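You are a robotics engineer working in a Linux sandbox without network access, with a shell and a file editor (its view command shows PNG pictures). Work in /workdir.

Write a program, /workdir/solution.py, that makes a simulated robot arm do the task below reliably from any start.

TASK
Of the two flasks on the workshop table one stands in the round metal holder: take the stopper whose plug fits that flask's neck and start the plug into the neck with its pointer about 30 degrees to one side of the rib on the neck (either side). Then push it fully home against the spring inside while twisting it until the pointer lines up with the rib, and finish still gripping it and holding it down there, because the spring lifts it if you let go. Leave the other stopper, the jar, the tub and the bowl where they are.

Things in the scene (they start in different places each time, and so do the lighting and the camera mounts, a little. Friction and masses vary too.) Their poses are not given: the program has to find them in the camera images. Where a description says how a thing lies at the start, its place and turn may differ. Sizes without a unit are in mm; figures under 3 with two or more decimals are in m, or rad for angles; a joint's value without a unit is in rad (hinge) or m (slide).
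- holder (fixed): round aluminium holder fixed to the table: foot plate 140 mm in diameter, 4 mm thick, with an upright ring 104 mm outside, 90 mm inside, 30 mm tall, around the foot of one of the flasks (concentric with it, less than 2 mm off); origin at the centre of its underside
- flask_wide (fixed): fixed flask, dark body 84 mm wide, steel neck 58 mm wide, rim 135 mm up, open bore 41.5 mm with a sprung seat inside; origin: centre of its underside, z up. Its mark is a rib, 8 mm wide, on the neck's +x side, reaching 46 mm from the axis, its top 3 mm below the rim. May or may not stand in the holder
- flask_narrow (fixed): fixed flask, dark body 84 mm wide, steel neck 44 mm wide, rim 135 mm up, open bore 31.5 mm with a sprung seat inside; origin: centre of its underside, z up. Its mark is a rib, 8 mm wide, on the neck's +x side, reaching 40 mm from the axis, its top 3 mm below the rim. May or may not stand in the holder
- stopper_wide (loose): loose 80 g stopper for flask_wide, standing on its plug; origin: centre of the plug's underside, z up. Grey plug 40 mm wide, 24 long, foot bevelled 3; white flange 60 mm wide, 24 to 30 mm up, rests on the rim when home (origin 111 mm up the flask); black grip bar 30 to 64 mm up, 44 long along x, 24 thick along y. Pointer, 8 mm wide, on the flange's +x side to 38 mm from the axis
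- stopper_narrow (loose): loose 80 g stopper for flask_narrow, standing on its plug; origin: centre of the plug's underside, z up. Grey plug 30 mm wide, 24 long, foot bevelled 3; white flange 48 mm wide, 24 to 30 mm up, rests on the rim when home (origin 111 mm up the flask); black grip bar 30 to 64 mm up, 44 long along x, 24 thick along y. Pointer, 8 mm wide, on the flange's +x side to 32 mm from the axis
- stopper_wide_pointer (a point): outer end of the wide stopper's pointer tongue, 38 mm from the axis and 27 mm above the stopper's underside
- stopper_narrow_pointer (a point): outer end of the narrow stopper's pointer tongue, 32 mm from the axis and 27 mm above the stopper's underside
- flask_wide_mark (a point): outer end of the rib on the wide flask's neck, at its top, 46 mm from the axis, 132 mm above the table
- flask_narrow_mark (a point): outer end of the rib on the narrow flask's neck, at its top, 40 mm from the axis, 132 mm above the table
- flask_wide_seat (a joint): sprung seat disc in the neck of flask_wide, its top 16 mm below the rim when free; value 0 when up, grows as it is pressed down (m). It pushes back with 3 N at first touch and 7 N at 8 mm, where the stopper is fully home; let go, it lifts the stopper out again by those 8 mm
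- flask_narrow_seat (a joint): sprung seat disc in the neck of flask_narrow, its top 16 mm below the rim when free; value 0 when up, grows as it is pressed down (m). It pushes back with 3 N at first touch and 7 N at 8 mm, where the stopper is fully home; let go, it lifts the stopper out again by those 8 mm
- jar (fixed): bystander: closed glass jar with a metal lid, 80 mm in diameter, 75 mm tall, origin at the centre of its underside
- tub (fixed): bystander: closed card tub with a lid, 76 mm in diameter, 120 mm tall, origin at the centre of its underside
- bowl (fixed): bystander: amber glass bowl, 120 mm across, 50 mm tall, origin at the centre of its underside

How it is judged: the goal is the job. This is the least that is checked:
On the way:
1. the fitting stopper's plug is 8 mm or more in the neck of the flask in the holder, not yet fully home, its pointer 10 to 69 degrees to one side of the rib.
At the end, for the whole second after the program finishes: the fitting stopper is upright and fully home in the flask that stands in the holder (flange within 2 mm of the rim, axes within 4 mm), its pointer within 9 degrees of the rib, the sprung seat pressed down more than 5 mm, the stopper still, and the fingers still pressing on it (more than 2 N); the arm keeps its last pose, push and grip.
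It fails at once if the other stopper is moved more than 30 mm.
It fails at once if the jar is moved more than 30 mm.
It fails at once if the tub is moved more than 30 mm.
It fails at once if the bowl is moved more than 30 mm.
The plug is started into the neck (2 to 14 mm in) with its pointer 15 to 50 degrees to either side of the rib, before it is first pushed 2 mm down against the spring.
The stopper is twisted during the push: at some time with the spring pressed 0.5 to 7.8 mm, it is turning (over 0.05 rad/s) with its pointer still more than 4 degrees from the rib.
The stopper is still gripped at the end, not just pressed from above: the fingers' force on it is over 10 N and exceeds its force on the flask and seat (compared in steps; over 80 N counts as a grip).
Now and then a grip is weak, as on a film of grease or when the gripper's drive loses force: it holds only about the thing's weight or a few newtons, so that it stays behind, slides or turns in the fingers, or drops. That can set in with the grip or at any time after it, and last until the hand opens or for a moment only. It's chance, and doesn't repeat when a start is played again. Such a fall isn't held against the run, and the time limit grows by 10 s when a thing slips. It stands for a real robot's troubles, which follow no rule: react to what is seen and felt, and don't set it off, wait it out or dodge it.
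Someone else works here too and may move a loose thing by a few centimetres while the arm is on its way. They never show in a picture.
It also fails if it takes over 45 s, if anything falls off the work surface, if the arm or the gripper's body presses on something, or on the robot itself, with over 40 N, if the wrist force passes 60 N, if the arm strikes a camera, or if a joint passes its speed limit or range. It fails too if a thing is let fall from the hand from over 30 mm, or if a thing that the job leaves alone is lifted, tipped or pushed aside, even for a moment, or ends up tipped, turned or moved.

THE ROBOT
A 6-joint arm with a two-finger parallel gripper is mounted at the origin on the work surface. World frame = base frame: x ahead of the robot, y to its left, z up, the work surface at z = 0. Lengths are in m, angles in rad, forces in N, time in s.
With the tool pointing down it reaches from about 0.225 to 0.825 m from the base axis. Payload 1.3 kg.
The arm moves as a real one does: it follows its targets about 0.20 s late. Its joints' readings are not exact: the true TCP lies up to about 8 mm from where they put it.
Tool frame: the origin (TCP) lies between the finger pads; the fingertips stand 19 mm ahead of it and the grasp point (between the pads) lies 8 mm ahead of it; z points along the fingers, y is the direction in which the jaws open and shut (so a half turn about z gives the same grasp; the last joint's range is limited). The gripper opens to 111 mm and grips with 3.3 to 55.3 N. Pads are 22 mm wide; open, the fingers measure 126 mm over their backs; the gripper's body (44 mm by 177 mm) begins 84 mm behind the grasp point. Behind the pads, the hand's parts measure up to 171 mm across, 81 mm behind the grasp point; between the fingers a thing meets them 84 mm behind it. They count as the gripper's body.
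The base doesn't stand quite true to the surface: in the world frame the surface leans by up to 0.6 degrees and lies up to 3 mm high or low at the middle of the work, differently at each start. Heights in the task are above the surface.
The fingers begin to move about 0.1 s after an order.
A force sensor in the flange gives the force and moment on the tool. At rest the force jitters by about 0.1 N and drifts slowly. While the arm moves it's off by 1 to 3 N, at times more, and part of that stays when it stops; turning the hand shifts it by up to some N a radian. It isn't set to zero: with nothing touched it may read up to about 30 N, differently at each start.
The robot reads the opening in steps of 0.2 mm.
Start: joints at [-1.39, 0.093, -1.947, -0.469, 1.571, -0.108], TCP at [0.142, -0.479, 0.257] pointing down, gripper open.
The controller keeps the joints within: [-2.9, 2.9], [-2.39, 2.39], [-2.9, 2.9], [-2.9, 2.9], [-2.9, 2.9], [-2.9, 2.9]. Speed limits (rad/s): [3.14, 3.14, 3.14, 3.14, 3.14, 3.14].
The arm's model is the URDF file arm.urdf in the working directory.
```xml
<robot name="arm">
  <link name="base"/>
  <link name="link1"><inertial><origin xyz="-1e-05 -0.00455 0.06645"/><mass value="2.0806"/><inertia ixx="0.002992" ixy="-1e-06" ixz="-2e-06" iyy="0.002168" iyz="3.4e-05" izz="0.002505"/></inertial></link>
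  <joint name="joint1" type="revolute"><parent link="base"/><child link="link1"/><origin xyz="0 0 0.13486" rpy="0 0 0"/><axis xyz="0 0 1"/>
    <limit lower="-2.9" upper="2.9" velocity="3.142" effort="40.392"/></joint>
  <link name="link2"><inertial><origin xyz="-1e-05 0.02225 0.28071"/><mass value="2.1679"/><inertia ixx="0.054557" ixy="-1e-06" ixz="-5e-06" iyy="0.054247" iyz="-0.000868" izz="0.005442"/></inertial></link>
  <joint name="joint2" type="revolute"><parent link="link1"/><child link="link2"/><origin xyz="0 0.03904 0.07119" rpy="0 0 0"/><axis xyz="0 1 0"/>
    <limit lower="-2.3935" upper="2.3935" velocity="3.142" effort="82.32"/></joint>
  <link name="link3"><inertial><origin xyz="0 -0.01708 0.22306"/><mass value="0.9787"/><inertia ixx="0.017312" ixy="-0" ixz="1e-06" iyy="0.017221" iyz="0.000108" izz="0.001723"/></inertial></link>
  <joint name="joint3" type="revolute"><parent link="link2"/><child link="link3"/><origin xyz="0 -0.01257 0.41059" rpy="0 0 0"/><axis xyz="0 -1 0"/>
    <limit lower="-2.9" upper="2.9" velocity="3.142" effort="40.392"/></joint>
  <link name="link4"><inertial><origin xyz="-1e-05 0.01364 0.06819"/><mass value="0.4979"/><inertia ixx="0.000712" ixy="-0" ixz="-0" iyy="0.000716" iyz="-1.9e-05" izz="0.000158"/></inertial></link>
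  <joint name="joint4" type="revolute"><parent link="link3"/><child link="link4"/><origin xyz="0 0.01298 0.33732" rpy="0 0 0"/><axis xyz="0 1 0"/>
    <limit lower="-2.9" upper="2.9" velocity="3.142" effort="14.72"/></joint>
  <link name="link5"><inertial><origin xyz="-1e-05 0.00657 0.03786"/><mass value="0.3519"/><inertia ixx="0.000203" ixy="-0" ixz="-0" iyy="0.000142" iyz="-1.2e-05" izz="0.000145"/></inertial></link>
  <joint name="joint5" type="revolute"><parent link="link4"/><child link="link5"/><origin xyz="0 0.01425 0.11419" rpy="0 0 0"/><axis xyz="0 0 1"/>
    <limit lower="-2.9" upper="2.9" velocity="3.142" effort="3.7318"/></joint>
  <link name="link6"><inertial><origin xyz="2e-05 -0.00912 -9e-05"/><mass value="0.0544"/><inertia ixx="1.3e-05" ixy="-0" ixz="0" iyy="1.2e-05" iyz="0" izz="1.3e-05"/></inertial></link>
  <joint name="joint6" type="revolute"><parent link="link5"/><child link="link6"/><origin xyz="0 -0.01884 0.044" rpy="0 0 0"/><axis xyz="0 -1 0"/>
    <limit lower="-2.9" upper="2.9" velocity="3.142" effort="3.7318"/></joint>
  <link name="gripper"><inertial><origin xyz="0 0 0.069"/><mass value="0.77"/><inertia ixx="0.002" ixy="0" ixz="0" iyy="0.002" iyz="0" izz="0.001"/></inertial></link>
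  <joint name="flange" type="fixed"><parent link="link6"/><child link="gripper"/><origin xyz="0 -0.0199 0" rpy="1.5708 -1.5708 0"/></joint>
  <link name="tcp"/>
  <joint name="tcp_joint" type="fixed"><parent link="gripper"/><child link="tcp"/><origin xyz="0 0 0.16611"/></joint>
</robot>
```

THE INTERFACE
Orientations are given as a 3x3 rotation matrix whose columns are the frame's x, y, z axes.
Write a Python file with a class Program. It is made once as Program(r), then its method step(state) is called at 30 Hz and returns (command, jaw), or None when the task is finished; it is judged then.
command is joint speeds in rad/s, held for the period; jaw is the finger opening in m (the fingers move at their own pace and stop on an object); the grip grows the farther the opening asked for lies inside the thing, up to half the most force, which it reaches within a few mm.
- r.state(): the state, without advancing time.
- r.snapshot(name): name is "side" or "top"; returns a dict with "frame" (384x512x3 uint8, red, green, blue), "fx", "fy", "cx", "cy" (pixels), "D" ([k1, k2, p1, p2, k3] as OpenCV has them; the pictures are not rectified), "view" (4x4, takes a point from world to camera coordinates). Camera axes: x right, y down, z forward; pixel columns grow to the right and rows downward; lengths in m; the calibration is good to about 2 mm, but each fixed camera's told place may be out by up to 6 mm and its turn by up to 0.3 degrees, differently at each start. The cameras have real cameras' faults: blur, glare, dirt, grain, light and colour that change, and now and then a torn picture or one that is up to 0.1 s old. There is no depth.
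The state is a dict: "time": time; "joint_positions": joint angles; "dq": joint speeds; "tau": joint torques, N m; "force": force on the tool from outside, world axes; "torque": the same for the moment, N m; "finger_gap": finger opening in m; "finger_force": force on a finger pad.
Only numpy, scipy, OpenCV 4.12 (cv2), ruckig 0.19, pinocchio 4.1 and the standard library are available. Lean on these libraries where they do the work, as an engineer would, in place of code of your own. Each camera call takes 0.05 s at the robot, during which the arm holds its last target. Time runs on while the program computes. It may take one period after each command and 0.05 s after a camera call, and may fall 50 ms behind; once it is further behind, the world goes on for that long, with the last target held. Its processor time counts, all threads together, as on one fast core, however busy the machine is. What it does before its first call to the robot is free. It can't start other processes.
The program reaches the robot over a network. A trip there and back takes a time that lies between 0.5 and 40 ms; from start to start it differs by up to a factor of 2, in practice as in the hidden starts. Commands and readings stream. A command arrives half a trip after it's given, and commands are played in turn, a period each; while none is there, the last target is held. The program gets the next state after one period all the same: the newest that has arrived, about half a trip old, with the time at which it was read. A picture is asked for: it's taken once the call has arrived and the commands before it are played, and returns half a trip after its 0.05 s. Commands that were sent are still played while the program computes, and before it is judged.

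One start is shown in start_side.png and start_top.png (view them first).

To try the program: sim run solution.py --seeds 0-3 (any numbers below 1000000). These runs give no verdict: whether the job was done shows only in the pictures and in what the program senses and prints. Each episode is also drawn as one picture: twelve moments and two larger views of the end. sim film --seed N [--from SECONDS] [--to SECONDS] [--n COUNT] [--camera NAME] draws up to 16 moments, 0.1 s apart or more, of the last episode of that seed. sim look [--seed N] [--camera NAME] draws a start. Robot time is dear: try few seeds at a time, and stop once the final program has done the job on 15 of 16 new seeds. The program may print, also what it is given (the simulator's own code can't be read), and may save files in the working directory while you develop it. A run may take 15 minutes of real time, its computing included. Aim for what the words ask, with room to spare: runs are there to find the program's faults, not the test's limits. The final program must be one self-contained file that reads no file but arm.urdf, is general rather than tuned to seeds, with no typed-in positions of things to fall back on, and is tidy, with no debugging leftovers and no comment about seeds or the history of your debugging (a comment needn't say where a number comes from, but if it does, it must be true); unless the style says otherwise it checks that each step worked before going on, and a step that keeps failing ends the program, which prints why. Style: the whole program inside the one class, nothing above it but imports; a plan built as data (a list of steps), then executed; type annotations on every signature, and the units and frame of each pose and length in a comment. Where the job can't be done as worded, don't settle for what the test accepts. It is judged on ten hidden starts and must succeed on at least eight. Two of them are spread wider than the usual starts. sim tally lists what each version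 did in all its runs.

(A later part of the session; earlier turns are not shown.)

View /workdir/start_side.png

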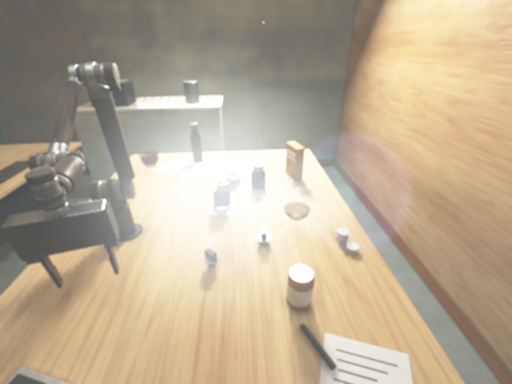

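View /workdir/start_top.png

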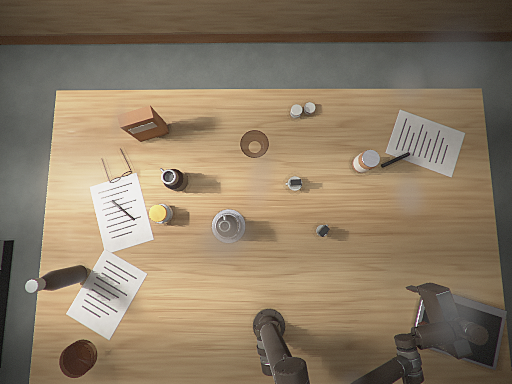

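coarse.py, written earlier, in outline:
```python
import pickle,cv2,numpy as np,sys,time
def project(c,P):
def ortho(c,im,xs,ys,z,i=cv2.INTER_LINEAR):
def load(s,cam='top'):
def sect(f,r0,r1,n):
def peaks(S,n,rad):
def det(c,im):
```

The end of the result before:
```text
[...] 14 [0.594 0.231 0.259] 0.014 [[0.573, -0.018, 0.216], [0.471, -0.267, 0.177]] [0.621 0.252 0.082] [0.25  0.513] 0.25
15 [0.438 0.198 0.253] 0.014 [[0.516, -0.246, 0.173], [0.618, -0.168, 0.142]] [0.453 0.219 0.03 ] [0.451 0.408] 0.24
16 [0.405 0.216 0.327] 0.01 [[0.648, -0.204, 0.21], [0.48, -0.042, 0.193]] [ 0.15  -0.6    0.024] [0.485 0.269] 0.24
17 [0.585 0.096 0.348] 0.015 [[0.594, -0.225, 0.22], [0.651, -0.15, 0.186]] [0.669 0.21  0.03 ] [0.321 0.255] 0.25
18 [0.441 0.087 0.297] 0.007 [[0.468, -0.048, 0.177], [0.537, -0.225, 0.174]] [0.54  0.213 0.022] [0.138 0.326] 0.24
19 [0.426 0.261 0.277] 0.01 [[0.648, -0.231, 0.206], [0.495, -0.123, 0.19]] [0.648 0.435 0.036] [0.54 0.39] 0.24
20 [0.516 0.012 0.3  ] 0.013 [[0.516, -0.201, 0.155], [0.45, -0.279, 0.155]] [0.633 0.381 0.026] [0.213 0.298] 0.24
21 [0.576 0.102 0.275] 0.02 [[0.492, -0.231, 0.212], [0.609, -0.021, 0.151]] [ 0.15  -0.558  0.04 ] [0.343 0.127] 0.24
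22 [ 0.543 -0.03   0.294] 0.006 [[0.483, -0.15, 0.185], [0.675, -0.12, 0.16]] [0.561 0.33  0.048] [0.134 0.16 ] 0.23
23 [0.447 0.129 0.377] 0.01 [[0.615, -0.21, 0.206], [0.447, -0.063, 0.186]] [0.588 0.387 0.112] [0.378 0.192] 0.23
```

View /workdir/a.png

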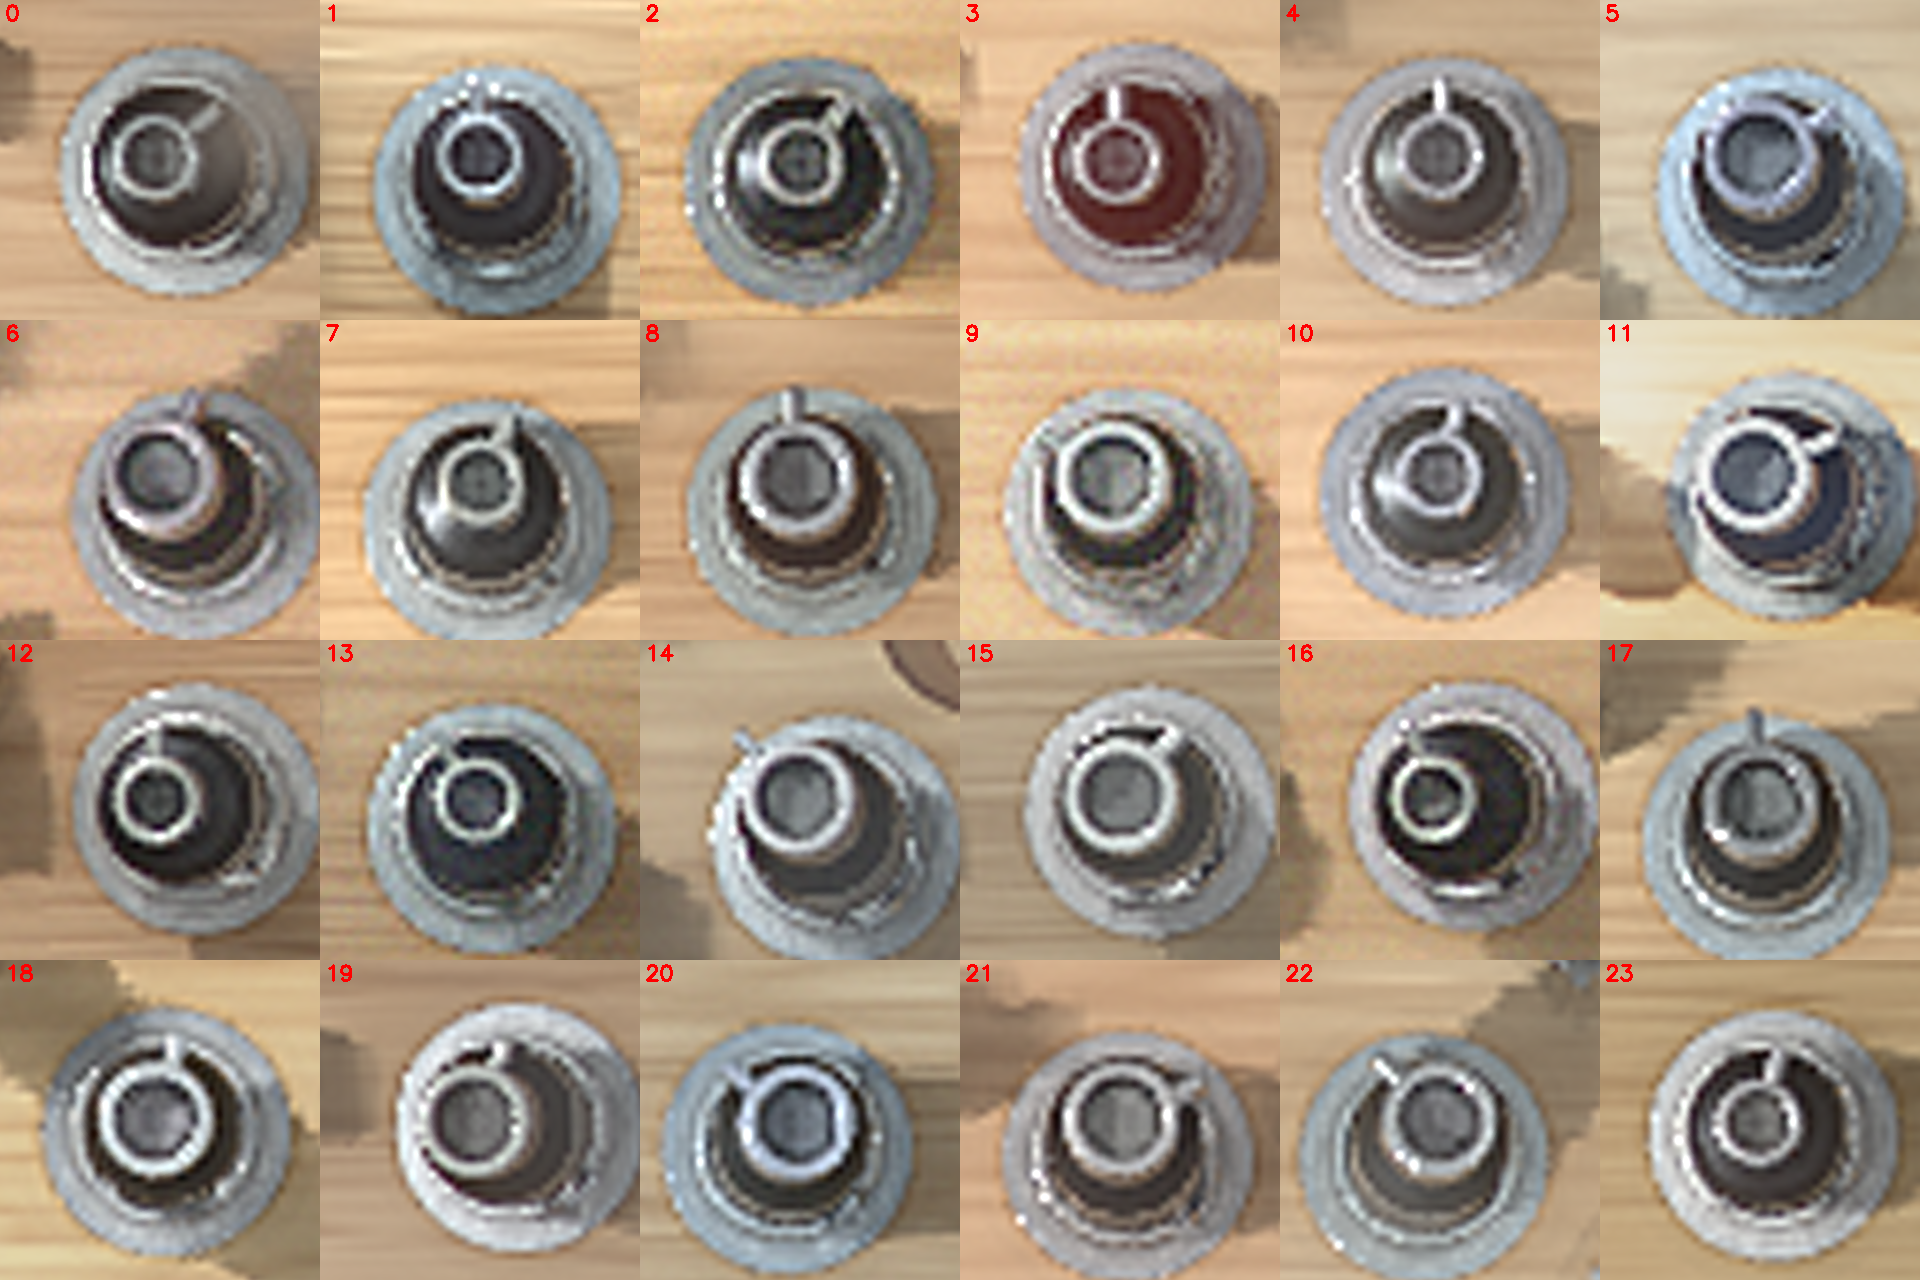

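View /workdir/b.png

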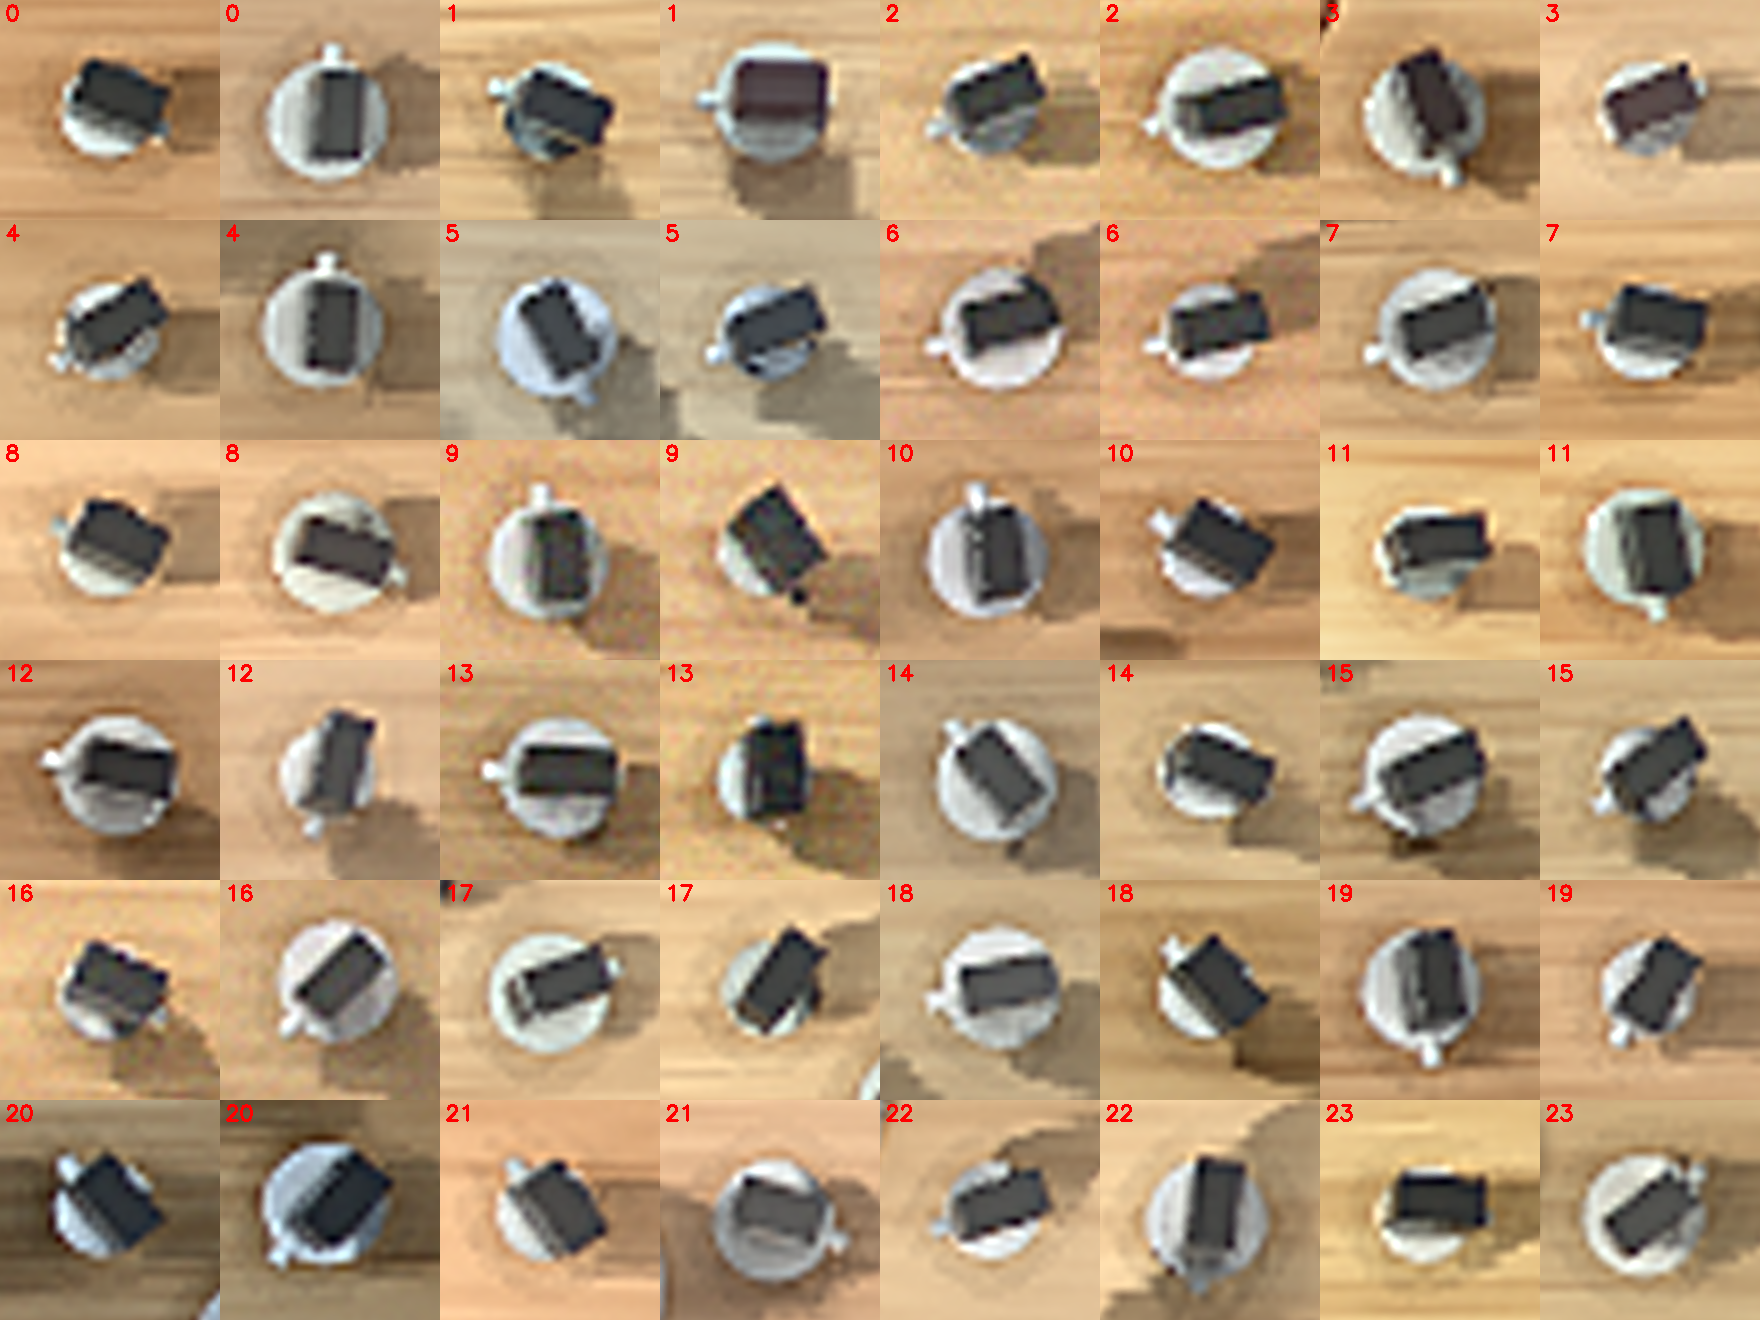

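```bash
cd /workdir; cat > v2.py <<'E'
from coarse import *
A=[];B=[];C=[]
for s in (9,14,17,6,1):
    c,im=load(s); H,S=det(c,im); p=H[0]
    def crop(c,im,P,h):
        u,v=project(c,np.array(P)).round().astype(int); o=im[v-h:v+h,u-h:u+h]
        o=cv2.resize(o,(400,400),interpolation=cv2.INTER_LANCZOS4)
        return np.clip((o-o.min())*255/(np.percentile(o,99.8)-o.min()),0,255).astype(np.uint8)[...,::-1]
    A.append(crop(c,im,[p[0],p[1],.1],18))
    c,im=load(s,'side'); B.append(crop(c,im,[p[0],p[1],.08],20)); C.append(crop(c,im,[*S[0,:2],.03],14))
cv2.imwrite('a.png',np.vstack([np.hstack(A),np.hstack(B),np.hstack(C)]))
E
python3 v2.py
cat > k.py <<'E'
import pinocchio as pin,numpy as np
m=pin.buildModelFromUrdf('arm.urdf');d=m.createData();f=m.getFrameId('tcp')
for q in ([-1.39, 0.093, -1.947, -0.469, 1.571, -0.108],[0, 0.093, -1.947, -0.469, 1.571, 0]):
    pin.framesForwardKinematics(m,d,np.array(q));print(d.oMf[f],[x.translation.round(3) for x in d.oMi])
E
python3 k.py
```

View /workdir/a.png

```text
  R =
    0.284795    -0.958588  0.000167252
   -0.958588    -0.284795  0.000238023
-0.000180533 -0.000228113           -1
  p =  0.142259 -0.479377  0.257455
 [array([0., 0., 0.]), array([0.   , 0.   , 0.135]), array([0.038, 0.007, 0.206]), array([ 0.033, -0.033,  0.615]), array([ 0.1  , -0.326,  0.462]), array([ 0.134, -0.436,  0.462]), array([ 0.142, -0.479,  0.443])]
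  R =
           1 -3.71544e-06 -0.000203673
-3.67321e-06           -1  0.000207346
-0.000203674 -0.000207346           -1
  p =  0.497143 0.0537423  0.257455
 [array([0., 0., 0.]), array([0.   , 0.   , 0.135]), array([0.   , 0.039, 0.206]), array([0.038, 0.026, 0.615]), array([0.339, 0.039, 0.462]), array([0.453, 0.054, 0.462]), array([0.497, 0.054, 0.443])]
```

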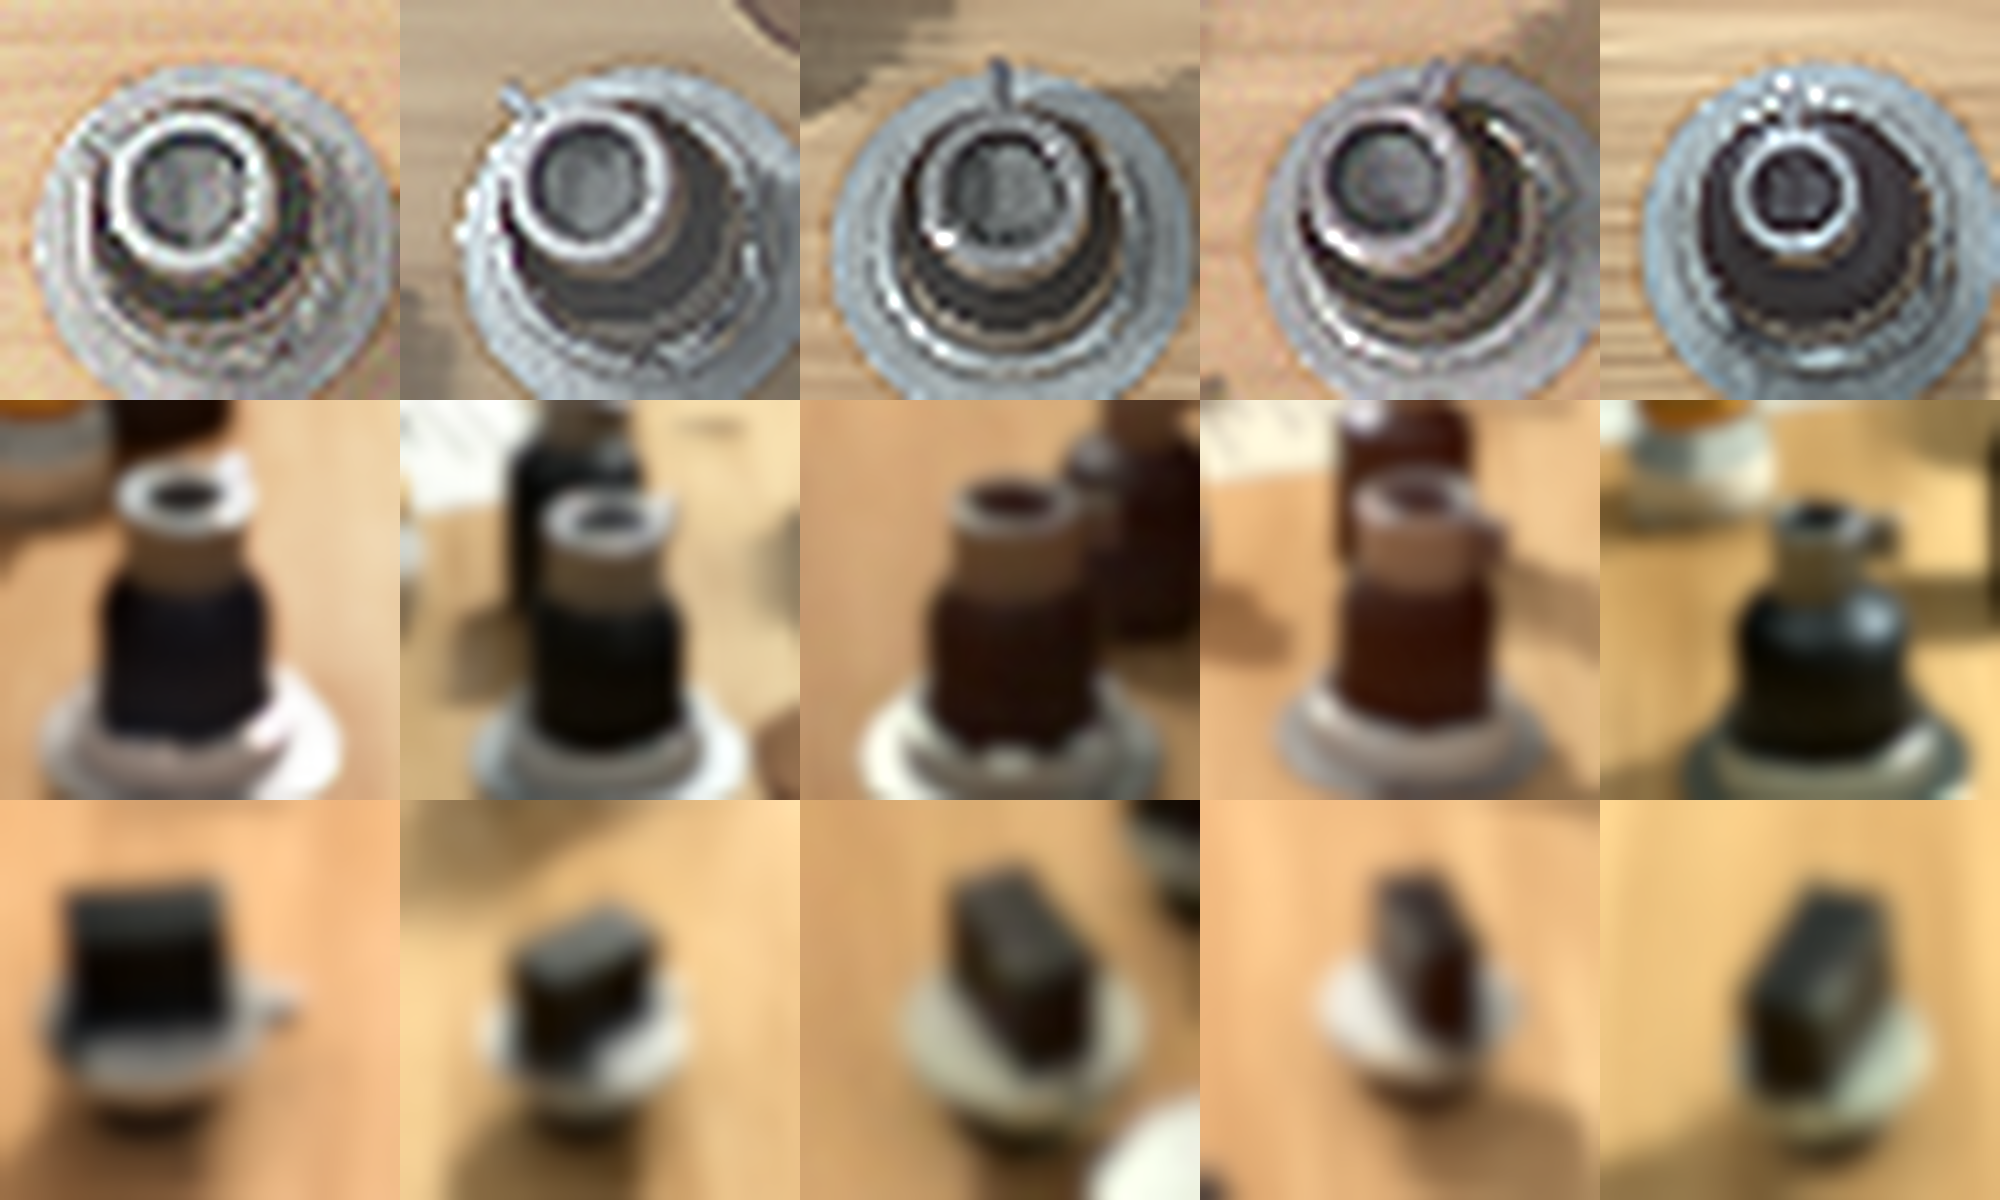

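```bash
cd /workdir; cat > fit.py <<'E'
from coarse import *
from scipy.optimize import least_squares
SZ={'wide':dict(plug=.02,flange=.03,ptr=.038,neck=.029,bore=.02075,rib=.046),'narrow':dict(plug=.015,flange=.024,ptr=.032,neck=.022,bore=.01575,rib=.04)}
def rays(c):
    K=np.array([[c['fx'],0,c['cx']],[0,c['fy'],c['cy']],[0,0,1]])
    uv=np.mgrid[:384,:512][::-1].reshape(2,-1).T.astype(np.float32)
    n=cv2.undistortPoints(uv[:,None],K,c['D'])[:,0]; T=np.linalg.inv(c['view']); d=np.c_[n,np.ones(len(n))]@T[:3,:3].T
    b=(d[:,0]+1j*d[:,1])/d[:,2]; return T[0,3]+1j*T[1,3]-b*T[2,3],b
def patch(ab,im,p,z,r,rw=None):
    a,b=ab; d=abs(a+b*z-p); I=cv2.GaussianBlur(im,(0,0),.5).reshape(-1,3); rw=rw or r
    wood=np.median(I[(d>rw)&(d<rw+.02)],0); m=d<r; I=I[m]/wood
    return a[m],b[m],np.c_[I.mean(1),1.5*(I[:,2]-I[:,0])]
soft=lambda s:.5-.5*np.tanh(s/.0025)
def box(p,hx,hy): return np.maximum(abs(p.real)-hx,abs(p.imag)-hy)
def resid(layers,Y,p,extra=()):
    free=np.ones(len(Y)); cols=[]
    for s in layers:
        c=soft(s)*free; cols.append(c); free=free-c
    A=np.column_stack(cols+[free,free*p.real*20,free*p.imag*20]+[cols[i]*q*20 for i in extra for q in (p.real,p.imag)])
    C=np.linalg.solve(A.T@A+1e-3*np.eye(A.shape[1]),A.T@Y); return Y-A@C,C
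def stop(x,P,s):
    a,b,Y=P; rot=np.exp(-1j*x[2]); at=lambda z:(a+b*z-x[0]-1j*x[1])*rot
    f=at(.028)
    return resid([box(at(.064),.022,.012),np.min([box(at(z),.022,.012) for z in (.03,.041,.053,.064)],0),np.minimum(abs(f)-s['flange'],box(f-s['ptr']/2,s['ptr']/2,.004))],Y,f,(2,))
def flask(x,P,s):
    a,b,Y=P; at=lambda z:(a+b*z-x[0]-1j*x[1]); cyl=lambda r,*zs:np.min([abs(at(z)) for z in zs],0)-r
    return resid([cyl(s['bore'],.135),cyl(s['neck'],.135),cyl(s['neck'],.1,.118,.135),cyl(.042,.03,.06,.088),cyl(.045,.03),cyl(.052,.03),cyl(.07,.004)],Y,at(0),(1,3,5,6))
def fit(f,x0,P,s):
    r=least_squares(lambda x:f(x,P,s)[0].ravel(),x0,x_scale=[.001,.001,.05][:len(x0)],method='lm',ftol=1e-3,max_nfev=60); return r.cost*2/((P[2]-P[2].mean(0))**2).sum(),r.x
if __name__=='__main__':
  A=[];B=[]
  for sd in range(24):
    c,im=load(sd); H,S=det(c,im); ab=rays(c); t=time.time()
    def crop(x,z,h,n,txt,L):
        g=np.linspace(h,-h,n); o=ortho(c,im,x[0]+g,x[1]+g,z,cv2.INTER_CUBIC); o=np.clip((o-o.min())*255/(np.percentile(o,99.8)-o.min()),0,255).astype(np.uint8)[...,::-1].copy(); cv2.putText(o,txt,(5,20),0,.6,(0,0,255),2)
        pt=lambda r:(int(n/2-r*np.sin(x[2])*n/2/h),int(n/2-r*np.cos(x[2])*n/2/h)); cv2.line(o,pt(L+.002),pt(L+.014),(0,255,0),1); cv2.circle(o,pt(0),2,(0,255,0),-1); return o
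    out=''
    for k,p in enumerate(S):
        P=patch(ab,im,p[0]+1j*p[1],.035,.05); res=[]
        for n,s in SZ.items():
            y=min(np.arange(8)*np.pi/8,key=lambda y:(stop([p[0],p[1],y],P,s)[0]**2).sum())
            res+=[(*fit(stop,[p[0],p[1],y+d],P,s),n) for d in (0,np.pi)]
        i=int(np.argmin([r[0] for r in res])); e,x,n=res[i]
        out+=' | %s %.3f flip %.2f size %.2f'%(n[0],e,res[i^1][0]/e,min(res[i^2][0],res[i^3][0])/e) if k<2 else ' | %.2f'%e
        if k<2:B.append(crop(x,.03,.055,220,f'{sd} {n} {res[i^1][0]/e:.2f}',SZ[n]['ptr']))
    P=patch(ab,im,H[0,0]+1j*H[0,1],.135,.06,.09)
    res=sorted([(*fit(flask,H[0,:2],P,s),n) for n,s in SZ.items()],key=lambda r:r[0]); e,x,n=res[0]; s=SZ[n]
    r,C=flask(x,P,s); a,b,Y=P; p=a+b*.132-x[0]-1j*x[1]; ang=np.radians(np.arange(-180,180.)); 
    q=p*np.exp(-1j*ang)[:,None]; m=soft(box(q-s['rib']/2,s['rib']/2,.004))*(1-soft(abs(p)-s['neck']))
    bg=Y-r; lam=8
    col=(m@r+(m*m)@bg+lam*C[1])/((m*m).sum(1)+lam)[:,None]
    g=(r**2).sum()-((r-m[...,None]*(col[:,None]-bg))**2).sum((1,2))-lam*((col-C[1])**2).sum(1)
    g=g-(np.roll(g,16)+np.roll(g,-16))/2
    i=g.argmax(); g2=np.roll(g,-i)[20:-20].max()
    print(sd,n,'%.2f %.2f'%(e,res[1][0]),'rib',i-180,'%.2f %.2f'%(g[i],g2),out,round(time.time()-t,2))
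    A.append(crop([*x,ang[i]],.132,.07,320,f'{sd} {n}',s['rib']))
  cv2.imwrite('a.png',np.vstack([np.hstack(A[i*6:i*6+6]) for i in range(4)]))
  cv2.imwrite('b.png',np.vstack([np.hstack(B[i*8:i*8+8]) for i in range(6)]))
E
OMP_NUM_THREADS=1 python3 fit.py
```

View /workdir/a.png

View /workdir/b.png

```text
0 narrow 0.15 0.20 rib -51 2.33 0.94  | n 0.110 flip 1.32 size 2.18 | w 0.087 flip 1.71 size 4.01 | 0.44 | 0.35 0.11
1 narrow 0.14 0.18 rib 4 0.68 0.18  | n 0.137 flip 1.46 size 1.86 | w 0.146 flip 1.29 size 2.35 | 0.39 | 0.32 0.13
2 narrow 0.25 0.33 rib -38 5.35 1.87  | n 0.173 flip 1.22 size 1.61 | w 0.069 flip 1.78 size 5.20 | 0.35 | 0.36 0.1
3 narrow 0.20 0.22 rib 5 7.70 0.64  | w 0.114 flip 1.44 size 2.55 | n 0.134 flip 1.21 size 1.94 | 0.34 | 0.60 0.09
4 narrow 0.22 0.28 rib -2 8.00 2.08  | n 0.119 flip 1.42 size 2.47 | w 0.083 flip 1.78 size 4.17 | 0.32 | 0.70 0.11
5 wide 0.14 0.16 rib -59 2.10 0.61  | w 0.099 flip 1.46 size 3.13 | n 0.166 flip 1.24 size 1.67 | 0.57 | 0.40 0.1
6 wide 0.16 0.24 rib -23 1.79 1.02  | w 0.100 flip 1.46 size 3.55 | n 0.108 flip 1.57 size 2.86 | 0.52 | 0.30 0.11
7 narrow 0.19 0.26 rib -24 4.19 2.58  | w 0.089 flip 1.74 size 4.17 | n 0.111 flip 1.43 size 2.44 | 0.32 | 0.63 0.09
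8 wide 0.13 0.29 rib 9 1.84 0.60  | n 0.122 flip 1.19 size 1.92 | w 0.098 flip 1.45 size 3.32 | 0.38 | 0.59 0.09
9 wide 0.15 0.25 rib 58 0.77 0.59  | w 0.084 flip 1.66 size 3.33 | n 0.162 flip 1.13 size 1.89 | 0.61 | 0.29 0.11
10 narrow 0.24 0.31 rib -16 7.05 2.60  | w 0.087 flip 1.74 size 3.82 | n 0.101 flip 1.80 size 2.49 | 0.31 | 0.38 0.11
11 wide 0.20 0.26 rib -64 1.43 0.09  | n 0.141 flip 1.16 size 1.73 | w 0.087 flip 1.78 size 3.26 | 0.34 | 0.31 0.14
12 narrow 0.14 0.26 rib 6 4.51 0.41  | w 0.088 flip 1.80 size 4.17 | n 0.154 flip 1.17 size 1.65 | 0.39 | 0.32 0.09
13 narrow 0.12 0.19 rib 33 1.78 0.41  | w 0.089 flip 1.78 size 4.01 | n 0.142 flip 1.12 size 1.72 | 0.50 | 0.35 0.11
14 wide 0.15 0.21 rib 44 4.38 1.39  | w 0.076 flip 1.55 size 4.83 | n 0.137 flip 1.06 size 2.37 | 0.63 | 0.33 0.11
15 wide 0.18 0.27 rib -41 11.75 0.94  | w 0.091 flip 1.40 size 3.54 | n 0.190 flip 1.20 size 1.65 | 0.66 | 0.33 0.1
16 narrow 0.14 0.20 rib 21 2.08 0.46  | n 0.148 flip 1.38 size 1.84 | w 0.094 flip 1.51 size 3.62 | 0.39 | 0.31 0.11
17 wide 0.16 0.22 rib 2 0.73 0.52  | w 0.080 flip 1.45 size 4.43 | n 0.152 flip 1.25 size 1.74 | 0.43 | 0.62 0.08
18 wide 0.24 0.42 rib -15 6.15 1.11  | w 0.093 flip 1.48 size 3.89 | n 0.120 flip 1.57 size 2.17 | 0.46 | 0.54 0.12
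19 wide 0.14 0.16 rib -19 5.31 0.47  | w 0.085 flip 1.86 size 2.81 | n 0.127 flip 1.52 size 2.21 | 0.39 | 0.73 0.11
20 wide 0.17 0.32 rib 52 4.70 0.66  | n 0.138 flip 1.67 size 2.07 | w 0.088 flip 1.67 size 3.70 | 0.39 | 0.34 0.09
21 wide 0.17 0.29 rib -65 3.65 0.57  | n 0.082 flip 1.60 size 2.24 | w 0.104 flip 1.51 size 3.50 | 0.29 | 0.39 0.11
22 wide 0.17 0.29 rib 46 4.03 0.50  | n 0.099 flip 1.33 size 2.82 | w 0.078 flip 1.25 size 3.44 | 0.43 | 0.30 0.11
23 narrow 0.14 0.18 rib -14 11.26 1.33  | n 0.128 flip 1.19 size 2.17 | w 0.113 flip 1.46 size 3.49 | 0.35 | 0.37 0.09
```

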